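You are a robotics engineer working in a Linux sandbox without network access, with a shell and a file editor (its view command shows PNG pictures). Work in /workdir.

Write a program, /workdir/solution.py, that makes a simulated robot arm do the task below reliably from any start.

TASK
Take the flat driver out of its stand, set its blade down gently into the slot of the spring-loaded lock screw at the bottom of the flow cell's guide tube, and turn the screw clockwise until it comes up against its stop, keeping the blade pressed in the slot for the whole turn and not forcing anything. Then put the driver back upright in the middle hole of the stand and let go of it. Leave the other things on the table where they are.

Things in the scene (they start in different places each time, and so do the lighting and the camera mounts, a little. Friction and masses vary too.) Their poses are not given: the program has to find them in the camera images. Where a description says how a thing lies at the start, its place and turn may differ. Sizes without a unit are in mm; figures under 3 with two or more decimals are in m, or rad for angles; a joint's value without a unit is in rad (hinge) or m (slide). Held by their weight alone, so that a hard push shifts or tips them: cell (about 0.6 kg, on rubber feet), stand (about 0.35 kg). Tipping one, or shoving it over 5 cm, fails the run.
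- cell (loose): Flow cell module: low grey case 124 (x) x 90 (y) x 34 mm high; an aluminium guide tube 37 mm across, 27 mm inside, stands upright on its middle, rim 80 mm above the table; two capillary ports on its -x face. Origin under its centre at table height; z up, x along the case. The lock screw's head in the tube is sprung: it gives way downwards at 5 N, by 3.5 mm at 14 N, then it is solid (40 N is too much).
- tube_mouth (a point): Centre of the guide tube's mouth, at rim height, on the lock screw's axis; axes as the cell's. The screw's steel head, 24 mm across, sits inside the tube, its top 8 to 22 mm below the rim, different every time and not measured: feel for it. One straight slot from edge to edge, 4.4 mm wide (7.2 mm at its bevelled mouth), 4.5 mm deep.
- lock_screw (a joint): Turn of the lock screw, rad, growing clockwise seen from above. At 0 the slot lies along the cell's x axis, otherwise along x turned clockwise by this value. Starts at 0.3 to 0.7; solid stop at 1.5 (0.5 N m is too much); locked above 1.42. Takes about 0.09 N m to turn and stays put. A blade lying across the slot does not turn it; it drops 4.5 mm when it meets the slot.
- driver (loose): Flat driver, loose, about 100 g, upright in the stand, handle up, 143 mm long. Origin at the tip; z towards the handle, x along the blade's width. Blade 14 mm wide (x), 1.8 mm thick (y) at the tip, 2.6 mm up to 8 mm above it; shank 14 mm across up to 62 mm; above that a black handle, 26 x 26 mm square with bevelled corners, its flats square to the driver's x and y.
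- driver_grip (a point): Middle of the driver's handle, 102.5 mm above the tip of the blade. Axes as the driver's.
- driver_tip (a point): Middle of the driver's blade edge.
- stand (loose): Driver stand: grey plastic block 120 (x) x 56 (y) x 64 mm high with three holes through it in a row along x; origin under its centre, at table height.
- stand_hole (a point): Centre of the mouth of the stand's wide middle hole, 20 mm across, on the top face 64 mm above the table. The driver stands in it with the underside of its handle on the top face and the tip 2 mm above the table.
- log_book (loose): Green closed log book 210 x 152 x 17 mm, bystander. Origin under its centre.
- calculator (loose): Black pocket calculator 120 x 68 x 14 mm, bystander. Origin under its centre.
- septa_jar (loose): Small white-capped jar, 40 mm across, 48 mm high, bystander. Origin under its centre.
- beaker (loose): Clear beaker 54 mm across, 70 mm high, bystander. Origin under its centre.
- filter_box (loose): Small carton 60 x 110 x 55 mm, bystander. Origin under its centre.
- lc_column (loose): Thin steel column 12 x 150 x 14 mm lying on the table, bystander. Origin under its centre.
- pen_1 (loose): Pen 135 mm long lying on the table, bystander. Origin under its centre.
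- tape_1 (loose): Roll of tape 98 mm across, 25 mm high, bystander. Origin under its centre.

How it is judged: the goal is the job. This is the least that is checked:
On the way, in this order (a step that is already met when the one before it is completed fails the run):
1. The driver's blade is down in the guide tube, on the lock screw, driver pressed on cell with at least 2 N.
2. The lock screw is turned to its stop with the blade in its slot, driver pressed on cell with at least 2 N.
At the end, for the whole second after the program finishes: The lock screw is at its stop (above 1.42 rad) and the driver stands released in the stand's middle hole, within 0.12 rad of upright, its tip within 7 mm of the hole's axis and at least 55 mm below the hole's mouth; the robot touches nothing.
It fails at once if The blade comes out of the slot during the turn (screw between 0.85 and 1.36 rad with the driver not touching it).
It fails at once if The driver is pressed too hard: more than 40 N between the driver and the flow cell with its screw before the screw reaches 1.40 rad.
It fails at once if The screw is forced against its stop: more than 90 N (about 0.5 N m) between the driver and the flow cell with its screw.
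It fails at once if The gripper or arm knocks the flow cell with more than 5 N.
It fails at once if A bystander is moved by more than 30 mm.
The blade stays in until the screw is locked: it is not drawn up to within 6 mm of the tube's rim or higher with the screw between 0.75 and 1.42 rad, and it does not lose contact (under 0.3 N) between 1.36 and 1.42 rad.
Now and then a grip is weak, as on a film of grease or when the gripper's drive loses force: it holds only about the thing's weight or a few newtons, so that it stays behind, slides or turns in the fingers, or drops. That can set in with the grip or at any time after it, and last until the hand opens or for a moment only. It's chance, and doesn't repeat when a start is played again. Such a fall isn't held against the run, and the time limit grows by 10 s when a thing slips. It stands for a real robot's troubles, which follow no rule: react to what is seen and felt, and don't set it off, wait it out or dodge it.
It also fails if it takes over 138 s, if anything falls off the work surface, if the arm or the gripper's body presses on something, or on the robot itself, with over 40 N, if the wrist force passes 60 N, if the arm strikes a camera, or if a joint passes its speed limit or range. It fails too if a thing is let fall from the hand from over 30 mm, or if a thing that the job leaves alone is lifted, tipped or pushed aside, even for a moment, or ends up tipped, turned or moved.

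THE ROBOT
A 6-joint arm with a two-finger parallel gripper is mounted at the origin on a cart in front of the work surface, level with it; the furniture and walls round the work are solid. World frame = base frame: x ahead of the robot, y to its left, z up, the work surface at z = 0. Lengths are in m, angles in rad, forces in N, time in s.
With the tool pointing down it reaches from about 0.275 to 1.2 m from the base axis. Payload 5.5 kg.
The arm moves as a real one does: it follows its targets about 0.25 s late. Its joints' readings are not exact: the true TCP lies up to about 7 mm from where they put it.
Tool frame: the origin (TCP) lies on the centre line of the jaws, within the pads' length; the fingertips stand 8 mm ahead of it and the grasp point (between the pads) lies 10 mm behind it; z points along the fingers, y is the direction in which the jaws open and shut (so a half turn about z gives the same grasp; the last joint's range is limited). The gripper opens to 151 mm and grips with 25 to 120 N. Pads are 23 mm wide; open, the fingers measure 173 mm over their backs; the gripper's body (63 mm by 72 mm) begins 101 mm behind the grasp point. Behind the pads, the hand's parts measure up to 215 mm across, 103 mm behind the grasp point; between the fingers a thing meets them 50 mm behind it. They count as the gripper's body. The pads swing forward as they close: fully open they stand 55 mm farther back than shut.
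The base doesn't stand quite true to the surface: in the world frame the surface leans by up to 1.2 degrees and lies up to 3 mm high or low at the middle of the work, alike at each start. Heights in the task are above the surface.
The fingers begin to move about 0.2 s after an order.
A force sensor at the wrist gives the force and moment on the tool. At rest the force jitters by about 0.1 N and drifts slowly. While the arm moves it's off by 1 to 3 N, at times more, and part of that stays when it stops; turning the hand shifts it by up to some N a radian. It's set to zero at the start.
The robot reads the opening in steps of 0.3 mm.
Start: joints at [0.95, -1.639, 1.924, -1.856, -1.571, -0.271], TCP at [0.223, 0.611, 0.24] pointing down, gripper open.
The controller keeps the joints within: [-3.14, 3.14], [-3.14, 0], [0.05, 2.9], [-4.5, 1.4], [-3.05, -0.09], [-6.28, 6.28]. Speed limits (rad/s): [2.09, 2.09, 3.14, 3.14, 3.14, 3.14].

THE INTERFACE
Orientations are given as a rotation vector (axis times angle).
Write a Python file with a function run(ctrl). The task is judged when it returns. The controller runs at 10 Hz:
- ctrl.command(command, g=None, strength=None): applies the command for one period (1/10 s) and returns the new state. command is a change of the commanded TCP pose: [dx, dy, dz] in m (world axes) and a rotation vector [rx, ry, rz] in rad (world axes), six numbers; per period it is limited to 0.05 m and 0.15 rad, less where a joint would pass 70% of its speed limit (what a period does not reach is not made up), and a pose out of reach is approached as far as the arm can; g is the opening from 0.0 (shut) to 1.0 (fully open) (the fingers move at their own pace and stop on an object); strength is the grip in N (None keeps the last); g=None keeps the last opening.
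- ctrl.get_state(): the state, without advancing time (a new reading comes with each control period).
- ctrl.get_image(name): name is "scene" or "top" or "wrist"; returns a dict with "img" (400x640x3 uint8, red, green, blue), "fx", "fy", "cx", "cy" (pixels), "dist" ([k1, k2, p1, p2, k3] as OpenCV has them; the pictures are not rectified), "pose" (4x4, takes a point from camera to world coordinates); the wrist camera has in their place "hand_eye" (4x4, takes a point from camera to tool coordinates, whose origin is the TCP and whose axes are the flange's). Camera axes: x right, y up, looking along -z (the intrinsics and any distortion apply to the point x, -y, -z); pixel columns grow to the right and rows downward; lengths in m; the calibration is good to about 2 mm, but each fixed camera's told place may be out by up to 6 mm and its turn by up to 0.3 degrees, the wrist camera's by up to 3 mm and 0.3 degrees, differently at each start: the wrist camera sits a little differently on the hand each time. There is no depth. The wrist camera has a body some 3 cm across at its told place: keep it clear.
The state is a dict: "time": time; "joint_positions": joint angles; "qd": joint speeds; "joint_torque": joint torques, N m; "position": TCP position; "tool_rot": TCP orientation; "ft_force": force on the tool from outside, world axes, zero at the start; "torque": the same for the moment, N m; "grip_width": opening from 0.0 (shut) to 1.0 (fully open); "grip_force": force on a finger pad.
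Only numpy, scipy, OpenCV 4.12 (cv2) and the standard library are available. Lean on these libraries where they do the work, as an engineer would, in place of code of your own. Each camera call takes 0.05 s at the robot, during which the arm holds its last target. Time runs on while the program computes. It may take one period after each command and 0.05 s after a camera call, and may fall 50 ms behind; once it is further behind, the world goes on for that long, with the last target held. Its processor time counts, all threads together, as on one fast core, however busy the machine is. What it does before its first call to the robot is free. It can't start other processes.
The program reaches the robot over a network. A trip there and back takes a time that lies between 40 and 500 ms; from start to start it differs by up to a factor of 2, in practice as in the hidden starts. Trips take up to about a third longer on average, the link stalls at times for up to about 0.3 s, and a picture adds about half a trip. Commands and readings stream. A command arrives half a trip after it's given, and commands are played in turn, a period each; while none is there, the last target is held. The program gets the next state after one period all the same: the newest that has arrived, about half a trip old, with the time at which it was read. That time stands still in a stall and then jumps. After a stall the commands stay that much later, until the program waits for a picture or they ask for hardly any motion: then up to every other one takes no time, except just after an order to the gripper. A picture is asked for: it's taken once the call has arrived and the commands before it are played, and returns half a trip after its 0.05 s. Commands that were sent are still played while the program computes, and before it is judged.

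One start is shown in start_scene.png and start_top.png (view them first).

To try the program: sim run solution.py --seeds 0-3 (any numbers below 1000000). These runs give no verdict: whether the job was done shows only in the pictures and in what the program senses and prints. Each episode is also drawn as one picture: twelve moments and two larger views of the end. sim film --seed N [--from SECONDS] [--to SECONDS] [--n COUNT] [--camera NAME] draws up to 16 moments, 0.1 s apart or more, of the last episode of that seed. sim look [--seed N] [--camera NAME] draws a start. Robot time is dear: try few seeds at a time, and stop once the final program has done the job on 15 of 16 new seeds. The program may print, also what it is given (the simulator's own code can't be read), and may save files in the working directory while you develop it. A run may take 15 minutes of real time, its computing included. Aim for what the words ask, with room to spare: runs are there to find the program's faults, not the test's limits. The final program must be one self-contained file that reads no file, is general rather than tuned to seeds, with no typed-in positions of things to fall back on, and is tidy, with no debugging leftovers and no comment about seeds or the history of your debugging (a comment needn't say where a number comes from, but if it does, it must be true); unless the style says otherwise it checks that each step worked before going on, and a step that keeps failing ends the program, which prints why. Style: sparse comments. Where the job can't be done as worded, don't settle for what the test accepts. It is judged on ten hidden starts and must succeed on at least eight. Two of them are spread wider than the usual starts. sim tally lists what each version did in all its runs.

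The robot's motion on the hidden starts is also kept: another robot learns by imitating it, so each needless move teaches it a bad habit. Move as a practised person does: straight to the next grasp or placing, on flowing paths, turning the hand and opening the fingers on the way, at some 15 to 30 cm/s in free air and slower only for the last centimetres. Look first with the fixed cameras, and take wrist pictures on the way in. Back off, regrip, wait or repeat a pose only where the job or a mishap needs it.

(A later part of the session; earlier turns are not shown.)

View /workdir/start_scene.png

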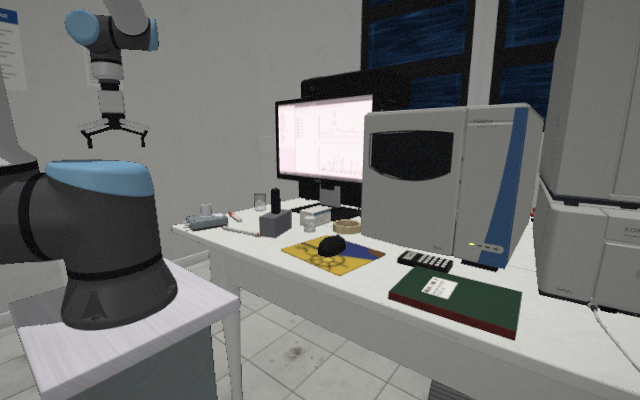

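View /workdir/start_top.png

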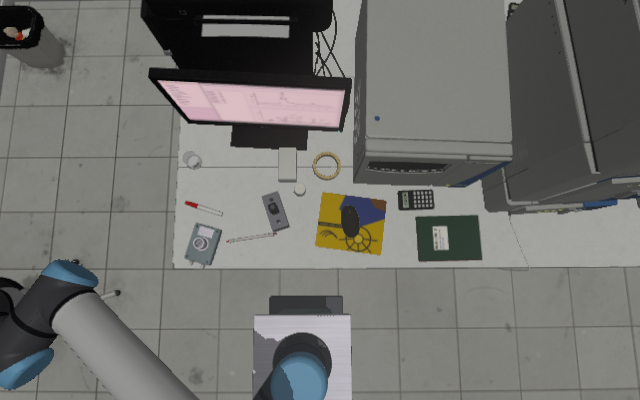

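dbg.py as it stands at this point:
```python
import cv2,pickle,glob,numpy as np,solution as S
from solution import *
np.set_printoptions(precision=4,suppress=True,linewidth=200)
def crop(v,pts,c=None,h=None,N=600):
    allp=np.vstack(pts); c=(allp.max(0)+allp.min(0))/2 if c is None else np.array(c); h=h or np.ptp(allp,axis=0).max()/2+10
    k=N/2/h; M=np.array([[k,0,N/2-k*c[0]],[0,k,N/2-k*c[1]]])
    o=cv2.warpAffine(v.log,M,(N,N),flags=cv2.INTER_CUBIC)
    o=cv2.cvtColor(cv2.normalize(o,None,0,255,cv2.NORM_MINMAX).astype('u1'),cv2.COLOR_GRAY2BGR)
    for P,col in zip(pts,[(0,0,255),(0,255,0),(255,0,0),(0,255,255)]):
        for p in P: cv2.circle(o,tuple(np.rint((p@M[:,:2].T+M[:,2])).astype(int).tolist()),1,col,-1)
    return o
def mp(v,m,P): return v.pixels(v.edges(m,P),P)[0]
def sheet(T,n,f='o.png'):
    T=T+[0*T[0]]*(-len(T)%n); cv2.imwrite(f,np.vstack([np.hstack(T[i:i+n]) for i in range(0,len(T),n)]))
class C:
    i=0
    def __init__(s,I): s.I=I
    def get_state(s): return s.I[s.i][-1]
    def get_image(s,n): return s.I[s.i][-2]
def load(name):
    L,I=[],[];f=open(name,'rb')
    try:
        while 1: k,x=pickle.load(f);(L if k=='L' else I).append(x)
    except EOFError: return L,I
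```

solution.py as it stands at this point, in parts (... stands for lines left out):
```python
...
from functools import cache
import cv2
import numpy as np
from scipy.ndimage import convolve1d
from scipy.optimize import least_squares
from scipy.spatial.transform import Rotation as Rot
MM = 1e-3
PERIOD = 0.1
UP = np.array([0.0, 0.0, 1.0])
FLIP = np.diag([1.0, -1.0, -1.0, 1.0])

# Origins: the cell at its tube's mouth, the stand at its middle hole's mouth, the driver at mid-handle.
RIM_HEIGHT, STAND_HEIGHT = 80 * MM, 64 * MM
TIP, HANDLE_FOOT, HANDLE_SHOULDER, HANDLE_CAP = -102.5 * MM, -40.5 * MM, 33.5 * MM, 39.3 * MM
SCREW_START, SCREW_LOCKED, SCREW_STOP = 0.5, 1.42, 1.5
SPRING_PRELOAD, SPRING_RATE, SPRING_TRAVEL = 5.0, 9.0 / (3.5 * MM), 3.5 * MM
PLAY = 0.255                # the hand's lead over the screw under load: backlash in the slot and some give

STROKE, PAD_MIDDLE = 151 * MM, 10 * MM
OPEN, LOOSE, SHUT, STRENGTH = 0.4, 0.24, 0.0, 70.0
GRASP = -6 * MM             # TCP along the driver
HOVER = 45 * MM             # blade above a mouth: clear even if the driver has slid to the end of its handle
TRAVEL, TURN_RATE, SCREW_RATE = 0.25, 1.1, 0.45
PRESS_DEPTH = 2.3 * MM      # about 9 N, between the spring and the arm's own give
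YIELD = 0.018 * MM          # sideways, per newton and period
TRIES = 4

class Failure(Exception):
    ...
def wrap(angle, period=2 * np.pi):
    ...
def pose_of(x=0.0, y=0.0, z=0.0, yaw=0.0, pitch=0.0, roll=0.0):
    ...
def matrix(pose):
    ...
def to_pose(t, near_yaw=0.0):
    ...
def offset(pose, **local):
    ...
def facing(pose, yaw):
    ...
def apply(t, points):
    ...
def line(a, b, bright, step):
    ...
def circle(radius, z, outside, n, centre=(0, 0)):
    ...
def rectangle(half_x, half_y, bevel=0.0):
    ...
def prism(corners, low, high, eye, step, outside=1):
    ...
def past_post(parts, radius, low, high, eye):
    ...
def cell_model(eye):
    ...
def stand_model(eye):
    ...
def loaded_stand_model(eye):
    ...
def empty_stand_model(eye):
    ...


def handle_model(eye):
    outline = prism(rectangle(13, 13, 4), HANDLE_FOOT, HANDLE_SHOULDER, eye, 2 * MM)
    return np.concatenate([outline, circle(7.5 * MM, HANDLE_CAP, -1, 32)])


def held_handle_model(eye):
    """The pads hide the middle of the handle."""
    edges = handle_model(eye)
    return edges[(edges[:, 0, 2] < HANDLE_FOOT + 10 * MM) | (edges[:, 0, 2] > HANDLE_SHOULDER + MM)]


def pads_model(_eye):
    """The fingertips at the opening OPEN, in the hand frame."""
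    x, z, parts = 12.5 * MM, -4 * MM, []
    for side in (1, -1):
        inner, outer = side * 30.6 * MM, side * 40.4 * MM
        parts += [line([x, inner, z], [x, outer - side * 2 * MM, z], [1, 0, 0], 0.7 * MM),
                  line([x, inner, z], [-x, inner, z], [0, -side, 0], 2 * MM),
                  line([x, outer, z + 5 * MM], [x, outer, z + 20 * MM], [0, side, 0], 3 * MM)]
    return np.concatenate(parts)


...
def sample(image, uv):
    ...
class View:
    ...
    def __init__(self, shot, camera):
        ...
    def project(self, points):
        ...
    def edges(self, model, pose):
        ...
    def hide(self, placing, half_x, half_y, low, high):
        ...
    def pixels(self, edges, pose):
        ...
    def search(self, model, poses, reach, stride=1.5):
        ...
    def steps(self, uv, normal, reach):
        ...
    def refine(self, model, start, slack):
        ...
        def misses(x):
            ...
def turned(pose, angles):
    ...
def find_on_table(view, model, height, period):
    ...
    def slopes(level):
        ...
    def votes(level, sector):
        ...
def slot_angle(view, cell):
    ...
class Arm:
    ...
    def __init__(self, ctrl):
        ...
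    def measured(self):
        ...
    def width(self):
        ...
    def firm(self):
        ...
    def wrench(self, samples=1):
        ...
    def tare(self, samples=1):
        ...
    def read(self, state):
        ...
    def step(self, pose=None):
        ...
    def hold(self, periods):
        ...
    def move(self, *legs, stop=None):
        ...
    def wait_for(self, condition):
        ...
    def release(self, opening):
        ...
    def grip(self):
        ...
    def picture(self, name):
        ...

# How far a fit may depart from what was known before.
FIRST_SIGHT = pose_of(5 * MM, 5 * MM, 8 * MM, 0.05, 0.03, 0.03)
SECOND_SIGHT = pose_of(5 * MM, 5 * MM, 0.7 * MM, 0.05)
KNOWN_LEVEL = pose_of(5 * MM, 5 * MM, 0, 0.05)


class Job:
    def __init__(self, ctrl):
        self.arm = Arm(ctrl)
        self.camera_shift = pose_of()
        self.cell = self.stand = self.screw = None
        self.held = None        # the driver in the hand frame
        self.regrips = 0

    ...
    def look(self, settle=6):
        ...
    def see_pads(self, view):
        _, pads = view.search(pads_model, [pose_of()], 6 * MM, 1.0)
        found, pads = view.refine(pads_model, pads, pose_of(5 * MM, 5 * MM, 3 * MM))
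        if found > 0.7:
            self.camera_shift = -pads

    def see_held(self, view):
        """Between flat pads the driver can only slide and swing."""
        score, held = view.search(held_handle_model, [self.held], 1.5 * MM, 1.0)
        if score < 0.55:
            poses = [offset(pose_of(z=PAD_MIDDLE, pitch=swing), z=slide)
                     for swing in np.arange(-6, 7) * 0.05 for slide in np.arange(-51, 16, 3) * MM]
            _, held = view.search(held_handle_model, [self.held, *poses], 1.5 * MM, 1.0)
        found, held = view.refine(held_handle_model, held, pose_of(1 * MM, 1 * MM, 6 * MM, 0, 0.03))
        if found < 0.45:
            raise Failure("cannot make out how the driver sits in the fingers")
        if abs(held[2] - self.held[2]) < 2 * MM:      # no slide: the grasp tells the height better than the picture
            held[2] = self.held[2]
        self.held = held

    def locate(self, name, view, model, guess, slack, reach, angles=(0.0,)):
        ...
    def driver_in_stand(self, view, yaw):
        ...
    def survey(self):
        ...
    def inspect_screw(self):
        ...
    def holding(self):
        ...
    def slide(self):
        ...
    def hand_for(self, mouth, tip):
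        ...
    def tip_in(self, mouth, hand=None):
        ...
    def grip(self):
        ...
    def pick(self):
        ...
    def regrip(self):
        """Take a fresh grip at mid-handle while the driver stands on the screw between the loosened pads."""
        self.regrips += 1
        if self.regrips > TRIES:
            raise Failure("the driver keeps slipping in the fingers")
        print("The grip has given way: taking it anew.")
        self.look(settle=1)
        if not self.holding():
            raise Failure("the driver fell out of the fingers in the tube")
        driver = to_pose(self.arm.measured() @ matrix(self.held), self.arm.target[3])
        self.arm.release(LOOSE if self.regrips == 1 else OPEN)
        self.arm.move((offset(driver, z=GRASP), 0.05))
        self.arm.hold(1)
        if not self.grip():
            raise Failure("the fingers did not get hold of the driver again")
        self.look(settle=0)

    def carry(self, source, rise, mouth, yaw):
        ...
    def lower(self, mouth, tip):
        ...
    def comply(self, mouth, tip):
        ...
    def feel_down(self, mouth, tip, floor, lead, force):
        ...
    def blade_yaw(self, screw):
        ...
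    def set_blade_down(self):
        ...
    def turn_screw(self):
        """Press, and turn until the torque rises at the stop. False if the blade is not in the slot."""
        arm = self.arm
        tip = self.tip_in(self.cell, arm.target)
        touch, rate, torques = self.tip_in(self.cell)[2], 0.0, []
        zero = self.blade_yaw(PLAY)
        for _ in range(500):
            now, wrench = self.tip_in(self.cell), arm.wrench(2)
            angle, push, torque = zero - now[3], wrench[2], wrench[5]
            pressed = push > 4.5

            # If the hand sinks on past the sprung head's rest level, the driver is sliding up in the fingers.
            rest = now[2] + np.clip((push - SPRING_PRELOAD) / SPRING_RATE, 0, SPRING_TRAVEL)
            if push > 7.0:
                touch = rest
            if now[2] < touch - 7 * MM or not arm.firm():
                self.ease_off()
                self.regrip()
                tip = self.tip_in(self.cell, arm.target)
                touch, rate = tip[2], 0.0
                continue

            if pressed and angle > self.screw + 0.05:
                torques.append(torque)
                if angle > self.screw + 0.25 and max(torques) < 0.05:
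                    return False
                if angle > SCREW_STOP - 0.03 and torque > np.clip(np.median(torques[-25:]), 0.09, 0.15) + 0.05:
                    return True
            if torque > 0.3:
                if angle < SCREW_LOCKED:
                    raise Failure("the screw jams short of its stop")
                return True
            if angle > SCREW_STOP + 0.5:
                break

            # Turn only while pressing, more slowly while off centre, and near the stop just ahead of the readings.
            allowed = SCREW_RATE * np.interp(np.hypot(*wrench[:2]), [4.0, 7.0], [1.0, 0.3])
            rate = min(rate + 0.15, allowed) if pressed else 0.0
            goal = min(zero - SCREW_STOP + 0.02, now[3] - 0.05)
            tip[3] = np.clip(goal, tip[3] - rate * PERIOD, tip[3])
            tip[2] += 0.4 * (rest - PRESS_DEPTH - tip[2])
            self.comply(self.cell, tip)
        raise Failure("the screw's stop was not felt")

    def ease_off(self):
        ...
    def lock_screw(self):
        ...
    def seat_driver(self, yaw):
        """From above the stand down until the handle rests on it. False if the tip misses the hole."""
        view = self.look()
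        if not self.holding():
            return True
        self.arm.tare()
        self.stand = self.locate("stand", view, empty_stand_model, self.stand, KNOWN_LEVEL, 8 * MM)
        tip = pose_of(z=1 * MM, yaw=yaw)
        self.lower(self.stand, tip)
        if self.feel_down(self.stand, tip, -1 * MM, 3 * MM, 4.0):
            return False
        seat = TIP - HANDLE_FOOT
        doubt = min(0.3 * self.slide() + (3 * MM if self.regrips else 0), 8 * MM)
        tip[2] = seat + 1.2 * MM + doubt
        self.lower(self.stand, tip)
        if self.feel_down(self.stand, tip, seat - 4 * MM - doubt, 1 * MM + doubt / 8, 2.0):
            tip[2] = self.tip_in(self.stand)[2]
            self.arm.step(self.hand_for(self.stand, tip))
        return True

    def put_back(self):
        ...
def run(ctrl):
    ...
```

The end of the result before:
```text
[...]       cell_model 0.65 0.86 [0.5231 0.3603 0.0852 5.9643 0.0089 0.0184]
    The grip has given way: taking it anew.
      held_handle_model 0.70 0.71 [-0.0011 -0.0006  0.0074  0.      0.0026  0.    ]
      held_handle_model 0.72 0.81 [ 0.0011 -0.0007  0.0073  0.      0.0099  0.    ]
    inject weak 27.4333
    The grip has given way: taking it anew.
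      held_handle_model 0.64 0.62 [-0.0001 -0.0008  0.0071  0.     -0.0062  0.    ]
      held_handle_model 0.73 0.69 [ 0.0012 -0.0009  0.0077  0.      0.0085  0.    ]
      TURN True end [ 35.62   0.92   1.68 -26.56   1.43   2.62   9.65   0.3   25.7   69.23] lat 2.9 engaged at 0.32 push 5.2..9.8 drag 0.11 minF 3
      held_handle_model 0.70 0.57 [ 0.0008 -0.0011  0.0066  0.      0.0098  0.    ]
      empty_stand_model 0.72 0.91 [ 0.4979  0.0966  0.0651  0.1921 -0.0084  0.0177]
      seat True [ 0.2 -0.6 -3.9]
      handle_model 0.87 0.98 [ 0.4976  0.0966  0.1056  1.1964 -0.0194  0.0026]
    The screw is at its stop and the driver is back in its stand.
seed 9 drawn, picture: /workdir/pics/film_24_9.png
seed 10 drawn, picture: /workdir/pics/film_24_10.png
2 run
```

```bash
cd /workdir; python3 - <<'E'
s=open('solution.py').read()
def rep(a,b):
    global s
    assert a in s,a
    s=s.replace(a,b)
rep('''"""Between flat pads the driver can only slide and swing."""
        score, held = view.search(held_handle_model, [self.held], 1.5 * MM, 1.0)
''','''"""The driver may have slid, swung or twisted between the pads."""
        twisted = self.arm.width() > SQUARE_WIDTH
        poses = turned(facing(self.held, 0.0), np.arange(-4, 5) * 0.08 if twisted else [0.0])
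        score, held = view.search(held_handle_model, poses, 1.5 * MM, 1.0)
''')
rep("[self.held, *poses]","[held, *poses]")
rep("        found, held = view.refine(held_handle_model, held, pose_of(1 * MM, 1 * MM, 6 * MM, 0, 0.03))","        found, held = view.refine(held_handle_model, held, pose_of(1 * MM, 1 * MM, 6 * MM, 0.1 * twisted, 0.03))")
rep("GRASP = -6","SQUARE_WIDTH = 24.5 * MM    # the opening reads less than this with the pads squeezed flat on the handle\nGRASP = -6")
rep("(3 * MM if self.regrips","(5 * MM if self.regrips")
rep("angle > SCREW_STOP - 0.03 and","angle > SCREW_LOCKED + 0.03 and")
rep("rest = now[2] + np.clip((push - SPRING_PRELOAD) / SPRING_RATE, 0, SPRING_TRAVEL)","rest = now[2] + spring_give(push)")
rep("        self.arm.release(LOOSE if","        grip = offset(driver, z=GRASP + spring_give(self.arm.wrench()[2]))\n        self.arm.release(LOOSE if")
rep("self.arm.move((offset(driver, z=GRASP), 0.05))","self.arm.move((grip, 0.05))")
rep("class Job:",'''def spring_give(push):
    """How far the screw's head has sunk under a push."""
    return np.clip((push - SPRING_PRELOAD) / SPRING_RATE, 0, SPRING_TRAVEL)


class Job:''')
open('solution.py','w').write(s)
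E
python3 - <<'E'
from dbg import *
L,I=load('d/r_1799223760_e61d.pkl');print([s['time'] for n,im,s in I])
for k,(s,cc,g) in enumerate(L):
    if I[4][2]['time']-4<s['time']<I[4][2]['time'] and k%2==0: print('%.2f'%s['time'],s['position']*1e3,g,s['ft_force'].round(1),'%.2f %.1f %.1f'%(s['torque'][2],s['grip_width']*151,s['grip_force']))
T=[]
for f in ('d/r_1799223760_e61d.pkl','d/r_1799223759_10c2.pkl','d/r_1799223570_66ac.pkl','d/r_1799223570_5d82.pkl'):
    L,I=load(f);c=C(I);j=Job(c);c.i=2;j.look(0);print(f)
    for c.i in range(3,len(I)-1):
        j.held=pose_of(z=.006);j.look(0);h=View(I[c.i][1],matrix(j.camera_shift)@FLIP@I[c.i][1]['hand_eye']);print('%.1f'%(j.arm.width()*1e3),j.held)
        if c.i>len(I)-4:T.append(crop(h,[mp(h,held_handle_model,j.held)],N=450))
sheet(T,4)
E
```

View /workdir/o.png

```text
[0.4583, 3.775, 7.5333, 13.6333, 22.125, 25.0333, 30.3833, 33.4583, 39.7583, 52.725]
18.30 [522.6918 358.5743 169.9913] 0.0 [-0.3 -0.4 -1. ] -0.01 25.7 16.5
18.45 [522.7081 358.5833 169.4775] 0.0 [-0.5 -0.3 -0.7] -0.01 25.7 16.5
18.67 [522.673  358.6164 168.4666] 0.0 [-0.5 -0.4 -1.2] -0.01 25.7 16.5
18.87 [522.672  358.6212 167.6195] 0.0 [-0.4 -0.3 -1.1] -0.02 25.7 16.5
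19.05 [522.6697 358.6384 167.0525] 0.0 [-0.6 -0.3 -0.7] -0.01 25.7 16.5
19.26 [522.6841 358.6476 166.4395] 0.0 [-0.4 -0.4 -0.5] -0.01 25.7 16.5
19.49 [522.6633 358.6647 165.4472] 0.0 [-0.4 -0.4 -0.5] -0.02 25.7 16.5
19.69 [522.6214 358.6931 164.6944] 0.0 [-0.2 -0.3 -0.6] -0.01 25.7 16.5
19.86 [522.6368 358.7093 164.223 ] 0.0 [-0.3 -0.4 -0.5] -0.02 25.7 16.5
20.04 [522.6222 358.7233 163.6637] 0.0 [-0.6 -0.5 -0.9] -0.01 25.7 16.5
20.27 [522.5913 358.7634 162.7188] 0.0 [-0.1 -0.1 -0.6] -0.01 25.7 16.5
20.49 [522.5901 358.7552 161.8018] 0.0 [-0.2 -0.4 -0.4] -0.01 25.7 16.5
20.66 [522.5673 358.782  161.2651] 0.0 [-0.4 -0.3 -0.4] -0.01 25.7 16.5
20.88 [522.709  358.8447 160.7353] 0.0 [-0.6 -0.8  2. ] -0.00 25.7 16.8
21.07 [522.7211 358.8678 159.9968] 0.0 [-0.7 -0.7  2.1] -0.01 25.7 16.8
21.29 [522.7181 358.8737 159.1714] 0.0 [-0.4 -0.8  1.9] -0.02 25.7 16.8
d/r_1799223760_e61d.pkl
25.7 [-0.0004 -0.0005  0.006   0.0249  0.0066  0.    ]
25.7 [-0.0009 -0.0006  0.008   0.0458  0.0034  0.    ]
24.0 [ 0.0011 -0.0007  0.006   0.      0.0099  0.    ]
26.3 [-0.0004 -0.0008  0.006   0.004  -0.0097  0.    ]
25.7 [ 0.001  -0.001   0.006   0.0421  0.009   0.    ]
25.7 [ 0.0012 -0.0008  0.006  -0.2323  0.011   0.    ]
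d/r_1799223759_10c2.pkl
24.0 [-0.0009 -0.0001  0.006   0.     -0.0005  0.    ]
26.3 [-0.0021  0.0001  0.006   0.1222 -0.024   0.    ]
24.9 [-0.0014 -0.0008 -0.0017 -0.0685 -0.0026  0.    ]
24.9 [-0.0014 -0.0007 -0.0018 -0.0976 -0.0047  0.    ]
d/r_1799223570_66ac.pkl
24.0 [-0.0009 -0.      0.006   0.     -0.0022  0.    ]
26.3 [-0.0015 -0.0003  0.006   0.0674 -0.0094  0.    ]
26.0 [-0.0006 -0.0002  0.006   0.2003 -0.0032  0.    ]
26.0 [-0.0008 -0.0004  0.006   0.1982 -0.0058  0.    ]
d/r_1799223570_5d82.pkl
24.0 [-0.0001 -0.0002  0.006   0.      0.0045  0.    ]
26.3 [-0.0011 -0.0006  0.006   0.049  -0.0022  0.    ]
25.7 [ 0.0015 -0.0007  0.006   0.2073  0.0147  0.    ]
25.7 [ 0.0014 -0.0005  0.006   0.1824  0.0122  0.    ]
```

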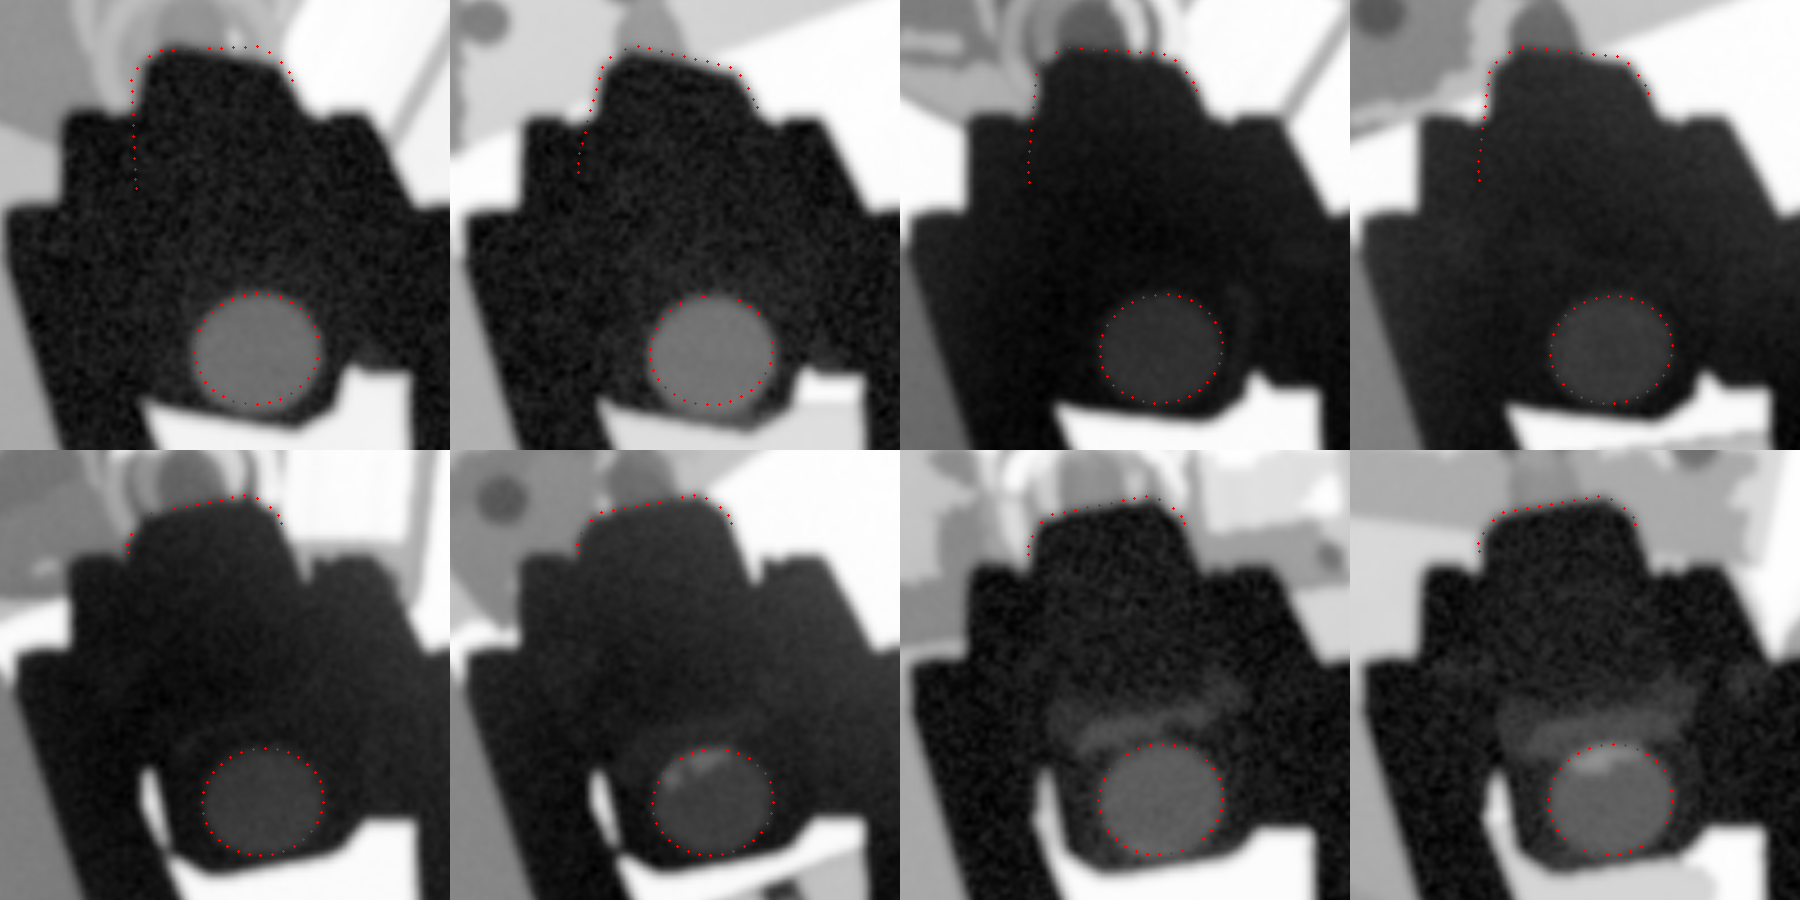

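```bash
cd /workdir; python3 - <<'E'
s=open('solution.py').read()
a=s.index("def held_handle_model");b=s.index("def pads_model")
s=s[:a]+'''def held_handle_model(eye):
    """The pads hide the handle's sides, and leave its cap, the front of its foot and the back of its shoulder."""
    outline = prism(rectangle(13, 13, 4), HANDLE_FOOT, HANDLE_SHOULDER, eye, 1.2 * MM)
    x, _, z = outline[:, 0].T
    seen = (x > 8 * MM) & (z < HANDLE_FOOT + 10 * MM) | (x < -12 * MM) & (z > HANDLE_SHOULDER - MM)
    return np.concatenate([outline[seen], circle(CAP_RADIUS, HANDLE_CAP, -1, 32)])


'''+s[b:]
s=s.replace("circle(7.5 * MM","circle(CAP_RADIUS").replace("SCREW_START, SCREW_LOCKED, SCREW_STOP =","CAP_RADIUS = 7.5 * MM\nSCREW_START, SCREW_LOCKED, SCREW_STOP =")
open('solution.py','w').write(s)
E
cat > t12.py <<'E'
from dbg import *
import time
last=[0,0,0]
sr,rf=View.search,View.refine
def a(s,*x): r=sr(s,*x);last[0]=r[0];return r
def b(s,*x): r=rf(s,*x);last[1:]=r;return r
View.search,View.refine=a,b
for f in sorted(glob.glob('d/r_*')):
    L,I=load(f);c=C(I);j=Job(c);c.i=2;j.look(0);out=f[-8:-4]
    for c.i in range(3,len(I)):
        if I[c.i][2]['grip_width']>.3: continue
        j.held=pose_of(z=.006)
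        try:j.look(0)
        except Failure: out+=' FAIL'
        p=last[2];out+=' | w%.1f %.2f %.2f x%.1f z%.1f yaw%.2f p%.3f'%(j.arm.width()*1e3,last[0],last[1],p[0]*1e3,p[2]*1e3,p[3],p[4])
    print(out)
E
python3 t12.py
```

```text
8db0 | w24.0 0.77 0.92 x-1.2 z6.0 yaw0.00 p0.005 | w24.0 0.77 0.90 x-1.3 z6.0 yaw0.00 p0.004
96b0 | w24.0 0.75 0.86 x-0.1 z6.0 yaw0.00 p0.007 | w24.0 0.77 0.90 x-0.3 z6.0 yaw0.00 p0.008
9858 | w24.0 0.82 0.82 x-0.7 z6.0 yaw0.00 p0.005 | w24.0 0.82 0.87 x-0.6 z6.0 yaw0.00 p0.007
1f40 | w24.0 0.83 0.84 x-1.0 z6.0 yaw0.00 p0.008 | w24.0 0.85 0.91 x-1.4 z6.0 yaw0.00 p0.006
8c7a | w24.0 0.85 0.97 x-1.4 z6.0 yaw0.00 p-0.006 | w24.0 0.86 0.91 x-1.1 z6.0 yaw0.00 p-0.003
c398 | w24.0 0.84 0.97 x-0.8 z6.0 yaw0.00 p0.002 | w24.0 0.81 0.92 x-1.1 z6.0 yaw0.00 p-0.001
a6b4 | w24.0 0.85 0.96 x-0.7 z6.0 yaw0.00 p-0.003 | w24.0 0.82 0.95 x-0.5 z6.0 yaw0.00 p-0.000
8ea1 | w24.0 0.85 0.95 x-1.1 z6.0 yaw0.00 p-0.005 | w24.0 0.51 0.60 x-0.9 z6.0 yaw0.00 p-0.012
65f5 | w24.0 0.81 0.94 x-0.2 z6.0 yaw0.00 p-0.005 | w24.0 0.81 0.97 x-0.6 z6.0 yaw0.00 p-0.007
1f0f | w24.0 0.76 0.97 x-0.4 z6.0 yaw0.00 p-0.003 | w24.0 0.77 0.94 x-0.6 z6.0 yaw0.00 p-0.003
3e27 | w24.0 0.82 0.95 x-1.0 z6.0 yaw0.00 p0.002 | w26.0 0.83 0.96 x-1.2 z6.0 yaw-0.00 p0.002
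5e36 | w22.6 0.84 0.87 x-1.4 z-26.6 yaw0.00 p-0.002
ca8e | w24.0 0.82 0.84 x-0.5 z6.0 yaw0.00 p0.003 | w24.0 0.82 0.88 x-0.2 z6.0 yaw0.00 p0.006 | w24.0 0.81 0.92 x-0.2 z6.0 yaw0.00 p0.006 | w24.0 0.81 0.91 x-0.3 z6.0 yaw0.00 p0.005
8771 | w22.6 0.85 0.96 x-1.4 z-26.7 yaw0.00 p-0.003 | w22.6 0.85 0.97 x-1.6 z-27.3 yaw0.00 p-0.008 | w24.0 0.82 0.91 x1.7 z6.0 yaw0.00 p0.017 | w24.0 0.82 0.94 x1.6 z6.0 yaw0.00 p0.015
6f6e | w23.7 0.84 0.96 x-1.7 z-5.1 yaw0.00 p-0.002 FAIL | w26.3 0.27 0.29 x5.8 z-20.0 yaw0.01 p-0.210
5d82 | w24.0 0.83 0.94 x-0.1 z6.0 yaw0.00 p0.004 | w26.3 0.84 0.86 x-1.2 z6.0 yaw0.03 p-0.003 | w25.7 0.75 0.93 x1.4 z6.0 yaw0.19 p0.016 | w25.7 0.75 0.97 x1.1 z6.0 yaw0.19 p0.012
66ac | w24.0 0.70 0.92 x-1.1 z6.0 yaw0.00 p-0.003 | w26.3 0.70 0.87 x-1.4 z6.0 yaw0.02 p-0.008 | w26.0 0.71 0.88 x-0.5 z6.0 yaw0.21 p-0.004 | w26.0 0.75 0.95 x-0.7 z6.0 yaw0.20 p-0.006
10c2 | w24.0 0.71 0.88 x-0.8 z6.0 yaw0.00 p0.000 | w26.3 0.60 0.77 x-1.6 z6.0 yaw-0.03 p-0.017 | w24.9 0.70 0.86 x-1.3 z-1.2 yaw-0.09 p-0.001 | w24.9 0.72 0.95 x-1.3 z-1.3 yaw-0.12 p-0.005
e61d | w25.7 0.85 0.95 x-0.4 z6.0 yaw0.00 p0.007 | w25.7 0.83 0.95 x-0.8 z8.5 yaw0.02 p0.003 | w24.0 0.84 0.94 x1.3 z6.0 yaw0.00 p0.010 | w26.3 0.85 0.83 x-0.4 z6.0 yaw-0.02 p-0.010 | w25.7 0.83 0.88 x1.2 z6.0 yaw-0.19 p0.010 | w25.7 0.82 0.88 x1.0 z6.0 yaw-0.21 p0.011
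```

```bash
cd /workdir; sed -i 's/last\[1:\]=r;/last[1:]=r[0],r[1].copy();/' t12.py; python3 t12.py | grep -o 'z[-0-9.]*' | tr '\n' ' '; python3 - <<'E'
from dbg import *
T=[]
for f,i in ((glob.glob('d/r_*8ea1*')[0],4),(glob.glob('d/r_*8ea1*')[0],3),(glob.glob('d/r_*6f6e*')[0],3)):
    L,I=load(f);c=C(I);j=Job(c);c.i=2;j.look(0);c.i=i
    j.held=pose_of(z=.006);j.look(0);h=View(I[c.i][1],matrix(j.camera_shift)@FLIP@I[c.i][1]['hand_eye'])
    T.append(crop(h,[mp(h,held_handle_model,j.held)],h=70))
sheet(T,3)
E
```

View /workdir/o.png

```text
z4.9 z4.9 z6.0 z5.9 z7.0 z7.0 z6.3 z5.7 z4.3 z4.7 z5.8 z5.0 z5.2 z5.5 z6.3 z7.4 z6.2 z5.5 z5.9 z5.2 z5.0 z5.1 z-26.6 z6.0 z6.7 z6.8 z6.4 z-26.7 z-27.3 z7.3 z7.1 z-5.1 z-20.0 z6.9 z5.9 z6.1 z5.4 z5.6 z6.6 z6.3 z5.8 z6.2 z7.3 z-1.2 z-1.3 z7.1 z8.5 z7.6 z6.9 z7.6 z7.3
```

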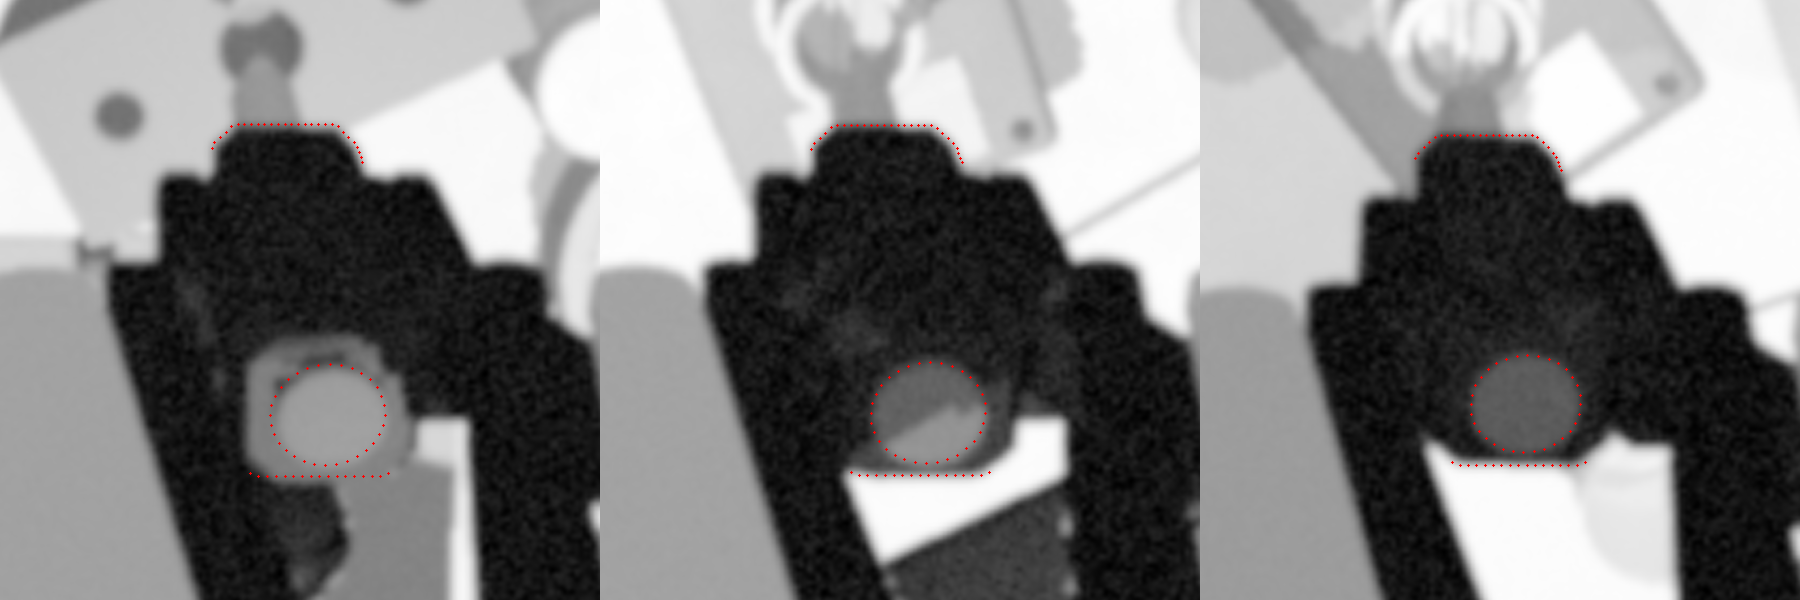

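```bash
cd /workdir; python3 - <<'E'
s=open('solution.py').read()
def rep(a,b):
    global s
    assert a in s,a
    s=s.replace(a,b)
rep('''def pads_model''','''def handle_foot_model(eye):
    edges = held_handle_model(eye)
    return edges[edges[:, 0, 2] < 0]


def pads_model''')
rep('''        if score < 0.55:
''','''        if score < 0.55:
            if view.search(handle_foot_model, [self.held], 1 * MM, 0.7)[0] > 0.7:
                return      # glare hides the cap, but the foot is where it was
''')
rep('''        if found > 0.7:
            self.camera_shift = -pads''','''        if found > max(self.pads_found, 0.45):
            self.camera_shift, self.pads_found = -pads, found''')
rep("        self.camera_shift = pose_of()\n","        self.camera_shift, self.pads_found = pose_of(), 0.0\n")
open('solution.py','w').write(s)
E
python3 t12.py | grep -E '8ea1|5e36|6f6e'; sed -n '1,70p;/^class Arm/,$p' solution.py; awk 'length>120' solution.py
```

```text
8ea1 | w24.0 0.85 0.95 x-1.1 z6.3 yaw0.00 p-0.005 | w24.0 0.90 0.95 x-1.1 z6.3 yaw0.00 p-0.005
5e36 | w22.6 0.84 0.87 x-1.4 z-26.6 yaw0.00 p-0.002
6f6e | w23.7 0.89 0.98 x-3.1 z2.3 yaw0.00 p0.000 FAIL | w26.3 0.27 0.29 x5.8 z-20.0 yaw0.01 p-0.210
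"""Lock the flow cell's screw with the flat driver and put the driver back in its stand.

A pose is (x, y, z, yaw, pitch, roll). The hand frame is the tool frame with z pointing up the hand.
"""
from functools import cache

import cv2
import numpy as np
from scipy.ndimage import convolve1d
from scipy.optimize import least_squares
from scipy.spatial.transform import Rotation as Rot

MM = 1e-3
PERIOD = 0.1
UP = np.array([0.0, 0.0, 1.0])
FLIP = np.diag([1.0, -1.0, -1.0, 1.0])

# Origins: the cell at its tube's mouth, the stand at its middle hole's mouth, the driver at mid-handle.
RIM_HEIGHT, STAND_HEIGHT = 80 * MM, 64 * MM
TIP, HANDLE_FOOT, HANDLE_SHOULDER, HANDLE_CAP = -102.5 * MM, -40.5 * MM, 33.5 * MM, 39.3 * MM
CAP_RADIUS = 7.5 * MM
SCREW_START, SCREW_LOCKED, SCREW_STOP = 0.5, 1.42, 1.5
SPRING_PRELOAD, SPRING_RATE, SPRING_TRAVEL = 5.0, 9.0 / (3.5 * MM), 3.5 * MM
PLAY = 0.255                # the hand's lead over the screw under load: backlash in the slot and some give

STROKE, PAD_MIDDLE = 151 * MM, 10 * MM
OPEN, LOOSE, SHUT, STRENGTH = 0.4, 0.24, 0.0, 70.0
SQUARE_WIDTH = 24.5 * MM    # the opening reads less than this with the pads squeezed flat on the handle
GRASP = -6 * MM             # TCP along the driver
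HOVER = 45 * MM             # blade above a mouth: clear even if the driver has slid to the end of its handle
TRAVEL, TURN_RATE, SCREW_RATE = 0.25, 1.1, 0.45
PRESS_DEPTH = 2.3 * MM      # about 9 N, between the spring and the arm's own give
YIELD = 0.018 * MM          # sideways, per newton and period
TRIES = 4


class Failure(Exception):
    pass


def wrap(angle, period=2 * np.pi):
    return (angle + period / 2) % period - period / 2


def pose_of(x=0.0, y=0.0, z=0.0, yaw=0.0, pitch=0.0, roll=0.0):
    return np.array([x, y, z, yaw, pitch, roll])


def matrix(pose):
    t = np.eye(4)
    t[:3, :3], t[:3, 3] = Rot.from_euler("ZYX", pose[3:]).as_matrix(), pose[:3]
    return t


def to_pose(t, near_yaw=0.0):
    yaw, pitch, roll = Rot.from_matrix(t[:3, :3]).as_euler("ZYX")
    return pose_of(*t[:3, 3], near_yaw + wrap(yaw - near_yaw), pitch, roll)


def offset(pose, **local):
    """The pose shifted and turned in its own frame."""
    local = pose_of(**local)
    return to_pose(matrix(pose) @ matrix(local), pose[3] + local[3])


def facing(pose, yaw):
    """The pose turned about its own axis to the given yaw."""
    return offset(pose, yaw=yaw - pose[3])


class Arm:
    """Streams hand poses to the controller and keeps the latest readings."""

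    def __init__(self, ctrl):
        self.ctrl = ctrl
        self.state = ctrl.get_state()
        self.target = to_pose(self.measured())
        self.wrenches = [np.zeros(6)]
        self.bias = np.zeros(6)
        self.opening = OPEN

    def measured(self):
        tool = np.eye(4)
        tool[:3, :3], tool[:3, 3] = Rot.from_rotvec(self.state["tool_rot"]).as_matrix(), self.state["position"]
        return tool @ FLIP

    def width(self):
        return self.state["grip_width"] * STROKE

    def firm(self):
        return self.state["grip_force"] > STRENGTH / 2

    def wrench(self, samples=1):
        return np.mean(self.wrenches[-samples:], 0) - self.bias

    def tare(self, samples=1):
        self.bias = np.mean(self.wrenches[-samples:], 0)

    def read(self, state):
        self.state = state
        self.wrenches.append(np.r_[state["ft_force"], state["torque"]])

    def step(self, pose=None):
        pose = self.target if pose is None else pose
        turn = Rot.from_euler("ZYX", pose[3:]) * Rot.from_euler("ZYX", self.target[3:]).inv()
        self.read(self.ctrl.command(np.r_[pose[:3] - self.target[:3], turn.as_rotvec()], self.opening, STRENGTH))
        self.target = pose.copy()

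    def hold(self, periods):
        for _ in range(periods):
            self.step()

    def move(self, *legs, stop=None):
        """Flow through legs of (pose, speed) with rounded corners. False if stop() cut the move short."""
        poses, times = [self.target], [0.0]
        for pose, speed in legs:
            change = pose - poses[-1]
            times.append(times[-1] + max(np.linalg.norm(change[:3]) / speed, np.linalg.norm(change[3:]) / TURN_RATE))
            poses.append(pose)
        clock = np.arange(-1, np.ceil(times[-1] / PERIOD) + 3) * PERIOD
        path = np.stack([np.interp(clock, times, column) for column in np.transpose(poses)], 1)
        for pose in convolve1d(path, np.array([1, 2, 3, 2, 1]) / 9, axis=0, mode="nearest"):
            self.step(pose)
            if stop and stop():
                return False
        return True

    def wait_for(self, condition):
        for _ in range(18):
            self.step()
            if condition():
                return True
        return False

    def release(self, opening):
        self.opening = opening
        if not self.wait_for(lambda: self.state["grip_width"] > LOOSE - 0.02):
            raise Failure("the fingers do not open")

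    def grip(self):
        """Shut the fingers. A grip that does not come up to force is taken anew."""
        for _ in range(TRIES):
            self.opening = SHUT
            if self.wait_for(lambda: self.firm() or self.width() < 15 * MM):
                return
            self.release(OPEN)
        raise Failure("the gripper does not come up to force")

    def picture(self, name):
        shot = self.ctrl.get_image(name)
        self.read(self.ctrl.get_state())
        return shot


# ---------------------------------------------------------------- job

# How far a fit may depart from what was known before.
FIRST_SIGHT = pose_of(5 * MM, 5 * MM, 8 * MM, 0.05, 0.03, 0.03)
SECOND_SIGHT = pose_of(5 * MM, 5 * MM, 0.7 * MM, 0.05)
KNOWN_LEVEL = pose_of(5 * MM, 5 * MM, 0, 0.05)


def spring_give(push):
    """How far the screw's head has sunk under a push."""
    return np.clip((push - SPRING_PRELOAD) / SPRING_RATE, 0, SPRING_TRAVEL)


class Job:
    def __init__(self, ctrl):
        self.arm = Arm(ctrl)
        self.camera_shift, self.pads_found = pose_of(), 0.0
        self.cell = self.stand = self.screw = None
        self.held = None        # the driver in the hand frame
        self.regrips = 0

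    # ---- seeing

    def look(self, settle=6):
        """A wrist picture as a view in the world. It also shows how the camera, or a held driver, sits on the hand."""
        self.arm.hold(settle)
        shot = self.arm.picture("wrist")
        told, hand = FLIP @ shot["hand_eye"], self.arm.measured()
        if self.held is None and abs(self.arm.state["grip_width"] - OPEN) < 0.004:
            self.see_pads(View(shot, told))
        camera = matrix(self.camera_shift) @ told
        view = View(shot, hand @ camera)
        if self.holding():
            self.see_held(View(shot, camera))
            view.hide(hand, 15, 45, -9 * MM, 60 * MM)
            view.hide(hand @ matrix(self.held), 15, 15, HANDLE_FOOT, HANDLE_CAP)
            view.hide(hand @ matrix(self.held), 8, 7, TIP, HANDLE_FOOT)
        return view

    def see_pads(self, view):
        _, pads = view.search(pads_model, [pose_of()], 6 * MM, 1.0)
        found, pads = view.refine(pads_model, pads, pose_of(5 * MM, 5 * MM, 3 * MM))
        if found > max(self.pads_found, 0.45):
            self.camera_shift, self.pads_found = -pads, found

    def see_held(self, view):
        """The driver may have slid, swung or twisted between the pads."""
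        twisted = self.arm.width() > SQUARE_WIDTH
        poses = turned(facing(self.held, 0.0), np.arange(-4, 5) * 0.08 if twisted else [0.0])
        score, held = view.search(held_handle_model, poses, 1.5 * MM, 1.0)
        if score < 0.55:
            if view.search(handle_foot_model, [self.held], 1 * MM, 0.7)[0] > 0.7:
                return      # glare hides the cap, but the foot is where it was
            poses = [offset(pose_of(z=PAD_MIDDLE, pitch=swing), z=slide)
                     for swing in np.arange(-6, 7) * 0.05 for slide in np.arange(-51, 16, 3) * MM]
            _, held = view.search(held_handle_model, [held, *poses], 1.5 * MM, 1.0)
        found, held = view.refine(held_handle_model, held, pose_of(1 * MM, 1 * MM, 6 * MM, 0.1 * twisted, 0.03))
        if found < 0.45:
            raise Failure("cannot make out how the driver sits in the fingers")
        if abs(held[2] - self.held[2]) < 2 * MM:      # no slide: the grasp tells the height better than the picture
            held[2] = self.held[2]
        self.held = held

    def locate(self, name, view, model, guess, slack, reach, angles=(0.0,)):
        for poses, span in (turned(guess, angles), reach), (turned(guess, np.arange(-4, 5) * 0.07), 45 * MM):
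            _, pose = view.search(model, poses, span)
            found, pose = view.refine(model, pose, slack)
            if found > 0.4:
                return pose
        raise Failure(f"the wrist camera does not show the {name} where it should be")

    def driver_in_stand(self, view, yaw):
        """The pose of the driver seated in the middle hole, turned within an eighth of a turn from yaw."""
        seated = offset(facing(self.stand, yaw), z=-HANDLE_FOOT)
        _, handle = view.search(handle_model, turned(seated, np.arange(-7, 8) * 0.1), 5 * MM, 1.0)
        found, handle = view.refine(handle_model, handle, pose_of(5 * MM, 5 * MM, 0, 0.2))
        if found < 0.5:
            raise Failure("the driver is not standing in the middle hole")
        return handle

    def survey(self):
        shot = self.arm.picture("top")
        view = View(shot, shot["pose"])
        cell_score, self.cell = find_on_table(view, cell_model, RIM_HEIGHT, 2 * np.pi)
        stand_score, self.stand = find_on_table(view, loaded_stand_model, STAND_HEIGHT, np.pi)
        if cell_score < 0.33 or stand_score < 0.45:
            raise Failure("the top camera does not show both the cell and the stand")

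    def inspect_screw(self):
        """On the way to the stand, look down the tube at a slant across the slot."""
        yaw = np.clip(np.pi / 2 + wrap(self.cell[3] - SCREW_START, np.pi), 1.25, 1.9)
        spot = self.cell[:2] - 0.02 * np.array([np.cos(yaw), np.sin(yaw)])
        self.arm.move((pose_of(*spot, self.cell[2] + 0.1, yaw), TRAVEL))
        view = self.look(settle=3)
        either_way = np.add.outer([0, np.pi], [-0.07, 0, 0.07]).ravel()
        self.cell = self.locate("cell", view, cell_model, self.cell, FIRST_SIGHT, 24 * MM, either_way)
        self.screw = slot_angle(view, self.cell)
        self.stand[3:] = facing(self.cell, self.stand[3])[3:]       # both lean with the table

    # ---- the driver in the hand

    def holding(self):
        return self.held is not None and self.arm.width() > 15 * MM

    def slide(self):
        return abs(self.held[2] + GRASP)

    def hand_for(self, mouth, tip):
        """The hand pose that puts the driver's tip at a pose given in a mouth's frame."""
        hand = matrix(mouth) @ matrix(tip) @ matrix(pose_of(z=-TIP)) @ np.linalg.inv(matrix(self.held))
        return to_pose(hand, mouth[3] + tip[3])

    def tip_in(self, mouth, hand=None):
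        """The driver's tip in a mouth's frame, for a hand pose or else as measured."""
        hand = self.arm.measured() if hand is None else matrix(hand)
        tip = np.linalg.inv(matrix(mouth)) @ hand @ matrix(self.held) @ matrix(pose_of(z=TIP))
        return to_pose(tip, self.arm.target[3] - mouth[3])

    def grip(self):
        self.arm.grip()
        self.held = pose_of(z=-GRASP)
        return self.holding()

    def pick(self):
        yaw = np.pi + wrap(self.stand[3], np.pi)
        self.held, self.arm.opening = None, OPEN
        self.arm.move((pose_of(*self.stand[:2], self.stand[2] + 0.12, yaw), TRAVEL))
        view = self.look()
        self.stand = self.locate("stand", view, stand_model, self.stand, FIRST_SIGHT, 24 * MM, [-0.07, 0, 0.07])
        grip = offset(self.driver_in_stand(view, yaw), z=GRASP)
        self.arm.move((offset(grip, z=50 * MM), 0.15), (offset(grip, z=15 * MM), 0.15), (grip, 0.06))
        self.arm.hold(2)
        return self.grip()

    def regrip(self):
        """Take a fresh grip at mid-handle while the driver stands on the screw between the loosened pads."""
        self.regrips += 1
        if self.regrips > TRIES:
            raise Failure("the driver keeps slipping in the fingers")
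        print("The grip has given way: taking it anew.")
        self.look(settle=1)
        if not self.holding():
            raise Failure("the driver fell out of the fingers in the tube")
        driver = to_pose(self.arm.measured() @ matrix(self.held), self.arm.target[3])
        grip = offset(driver, z=GRASP + spring_give(self.arm.wrench()[2]))
        self.arm.release(LOOSE if self.regrips == 1 else OPEN)
        self.arm.move((grip, 0.05))
        self.arm.hold(1)
        if not self.grip():
            raise Failure("the fingers did not get hold of the driver again")
        self.look(settle=0)

    def carry(self, source, rise, mouth, yaw):
        """Lift the tip straight up to rise above one mouth and bring it over another. False if the driver is lost."""
        clear = self.tip_in(source, self.arm.target)
        clear[2] = rise
        return self.arm.move((self.hand_for(source, clear), 0.15),
                             (self.hand_for(mouth, pose_of(z=HOVER, yaw=yaw)), TRAVEL), stop=lambda: not self.holding())

    # ---- contact

    def lower(self, mouth, tip):
        """Come straight down to a tip pose, slowly for the last centimetre."""
        self.arm.move((self.hand_for(mouth, tip + pose_of(z=10 * MM)), 0.1), (self.hand_for(mouth, tip), 0.05))

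    def comply(self, mouth, tip):
        """Command the tip for a period, giving way to sideways forces."""
        tip[:2] += YIELD * (self.arm.wrench(2)[:3] @ matrix(mouth)[:3, :3])[:2]
        self.arm.step(self.hand_for(mouth, tip))

    def feel_down(self, mouth, tip, floor, lead, force):
        """Lower the tip until it meets the force (True) or reaches floor. The command is never more than
        lead ahead of the last reading, which bounds the push however late the readings come."""
        for _ in range(150):
            z = self.tip_in(mouth)[2]
            if self.arm.wrench(2)[2] > force:
                return True
            if z < floor or not self.holding():
                break
            tip[2] = np.clip(z - lead, tip[2] - 1 * MM, tip[2])
            self.comply(mouth, tip)
        return False

    def blade_yaw(self, screw):
        """The yaw in the cell's frame that lines the blade up with the slot, with the camera on the robot's side."""
        return np.pi * np.round(1 - self.cell[3] / np.pi) - screw

    def set_blade_down(self):
        """From above the tube down to a first touch of the screw. False if the blade does not get into the tube."""
        view = self.look()
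        if not self.holding():
            return False
        self.arm.tare()
        self.cell = self.locate("cell", view, cell_model, self.cell, SECOND_SIGHT, 10 * MM)
        tip = pose_of(z=-3 * MM, yaw=self.blade_yaw(self.screw))
        self.lower(self.cell, tip)
        if self.feel_down(self.cell, tip, -4 * MM, 3 * MM, 5.0):
            return False
        self.arm.tare(3)
        if self.feel_down(self.cell, tip, -31 * MM, 3 * MM, 1.5) and self.slide() > 12 * MM:
            self.regrip()
        return self.holding()

    def turn_screw(self):
        """Press, and turn until the torque rises at the stop. False if the blade is not in the slot."""
        arm = self.arm
        tip = self.tip_in(self.cell, arm.target)
        touch, rate, torques = self.tip_in(self.cell)[2], 0.0, []
        zero = self.blade_yaw(PLAY)
        for _ in range(500):
            now, wrench = self.tip_in(self.cell), arm.wrench(2)
            angle, push, torque = zero - now[3], wrench[2], wrench[5]
            pressed = push > 4.5

            # If the hand sinks on past the sprung head's rest level, the driver is sliding up in the fingers.
            rest = now[2] + spring_give(push)
            if push > 7.0:
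                touch = rest
            if now[2] < touch - 7 * MM or not arm.firm():
                self.ease_off()
                self.regrip()
                tip = self.tip_in(self.cell, arm.target)
                touch, rate = tip[2], 0.0
                continue

            if pressed and angle > self.screw + 0.05:
                torques.append(torque)
                if angle > self.screw + 0.25 and max(torques) < 0.05:
                    return False
                if angle > SCREW_LOCKED + 0.03 and torque > np.clip(np.median(torques[-25:]), 0.09, 0.15) + 0.05:
                    return True
            if torque > 0.3:
                if angle < SCREW_LOCKED:
                    raise Failure("the screw jams short of its stop")
                return True
            if angle > SCREW_STOP + 0.5:
                break

            # Turn only while pressing, more slowly while off centre, and near the stop just ahead of the readings.
            allowed = SCREW_RATE * np.interp(np.hypot(*wrench[:2]), [4.0, 7.0], [1.0, 0.3])
            rate = min(rate + 0.15, allowed) if pressed else 0.0
            goal = min(zero - SCREW_STOP + 0.02, now[3] - 0.05)
            tip[3] = np.clip(goal, tip[3] - rate * PERIOD, tip[3])
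            tip[2] += 0.4 * (rest - PRESS_DEPTH - tip[2])
            self.comply(self.cell, tip)
        raise Failure("the screw's stop was not felt")

    def ease_off(self):
        """Turn the blade back off the slot's flanks, so that it neither drags the cell up nor springs round."""
        tip = self.tip_in(self.cell, self.arm.target)
        tip[3] = min(self.tip_in(self.cell)[3] + PLAY, self.blade_yaw(self.screw))
        self.arm.move((self.hand_for(self.cell, tip), 0.1))

    # ---- steps

    def lock_screw(self):
        for _ in range(TRIES):
            if self.holding():
                source, rise = self.cell, HOVER
            elif self.pick():
                source, rise = self.stand, HOVER + RIM_HEIGHT - STAND_HEIGHT
            else:
                continue
            if self.carry(source, rise, self.cell, self.blade_yaw(self.screw)) and self.set_blade_down():
                locked = self.turn_screw()
                self.ease_off()
                while not self.arm.firm():
                    self.regrip()
                if locked:
                    return
            print("The blade did not reach the slot: trying again." if self.holding() else "The driver got away.")
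        raise Failure("could not bring the blade into the slot")

    def seat_driver(self, yaw):
        """From above the stand down until the handle rests on it. False if the tip misses the hole."""
        view = self.look()
        if not self.holding():
            return True
        self.arm.tare()
        self.stand = self.locate("stand", view, empty_stand_model, self.stand, KNOWN_LEVEL, 8 * MM)
        tip = pose_of(z=1 * MM, yaw=yaw)
        self.lower(self.stand, tip)
        if self.feel_down(self.stand, tip, -1 * MM, 3 * MM, 4.0):
            return False
        seat = TIP - HANDLE_FOOT
        doubt = min(0.3 * self.slide() + (5 * MM if self.regrips else 0), 8 * MM)
        tip[2] = seat + 1.2 * MM + doubt
        self.lower(self.stand, tip)
        if self.feel_down(self.stand, tip, seat - 4 * MM - doubt, 1 * MM + doubt / 8, 2.0):
            tip[2] = self.tip_in(self.stand)[2]
            self.arm.step(self.hand_for(self.stand, tip))
        return True

    def put_back(self):
        source, rise = self.cell, HOVER
        yaw = self.arm.target[3] - self.stand[3]
        for _ in range(TRIES):
            if not self.carry(source, rise, self.stand, yaw):
                raise Failure("the driver fell out of the fingers on the way to the stand")
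            if self.seat_driver(yaw):
                break
            source, rise = self.stand, HOVER
        else:
            raise Failure("the driver does not go into the stand's hole")
        self.arm.release(OPEN)
        self.held = None
        self.arm.move((offset(self.arm.target, z=85 * MM), 0.2))
        self.driver_in_stand(self.look(settle=4), self.arm.target[3])


def run(ctrl):
    job = Job(ctrl)
    try:
        job.survey()
        job.inspect_screw()
        job.lock_screw()
        job.put_back()
    except Failure as failure:
        print(f"Stopped: {failure}.")
    else:
        print("The screw is at its stop and the driver is back in its stand.")
```

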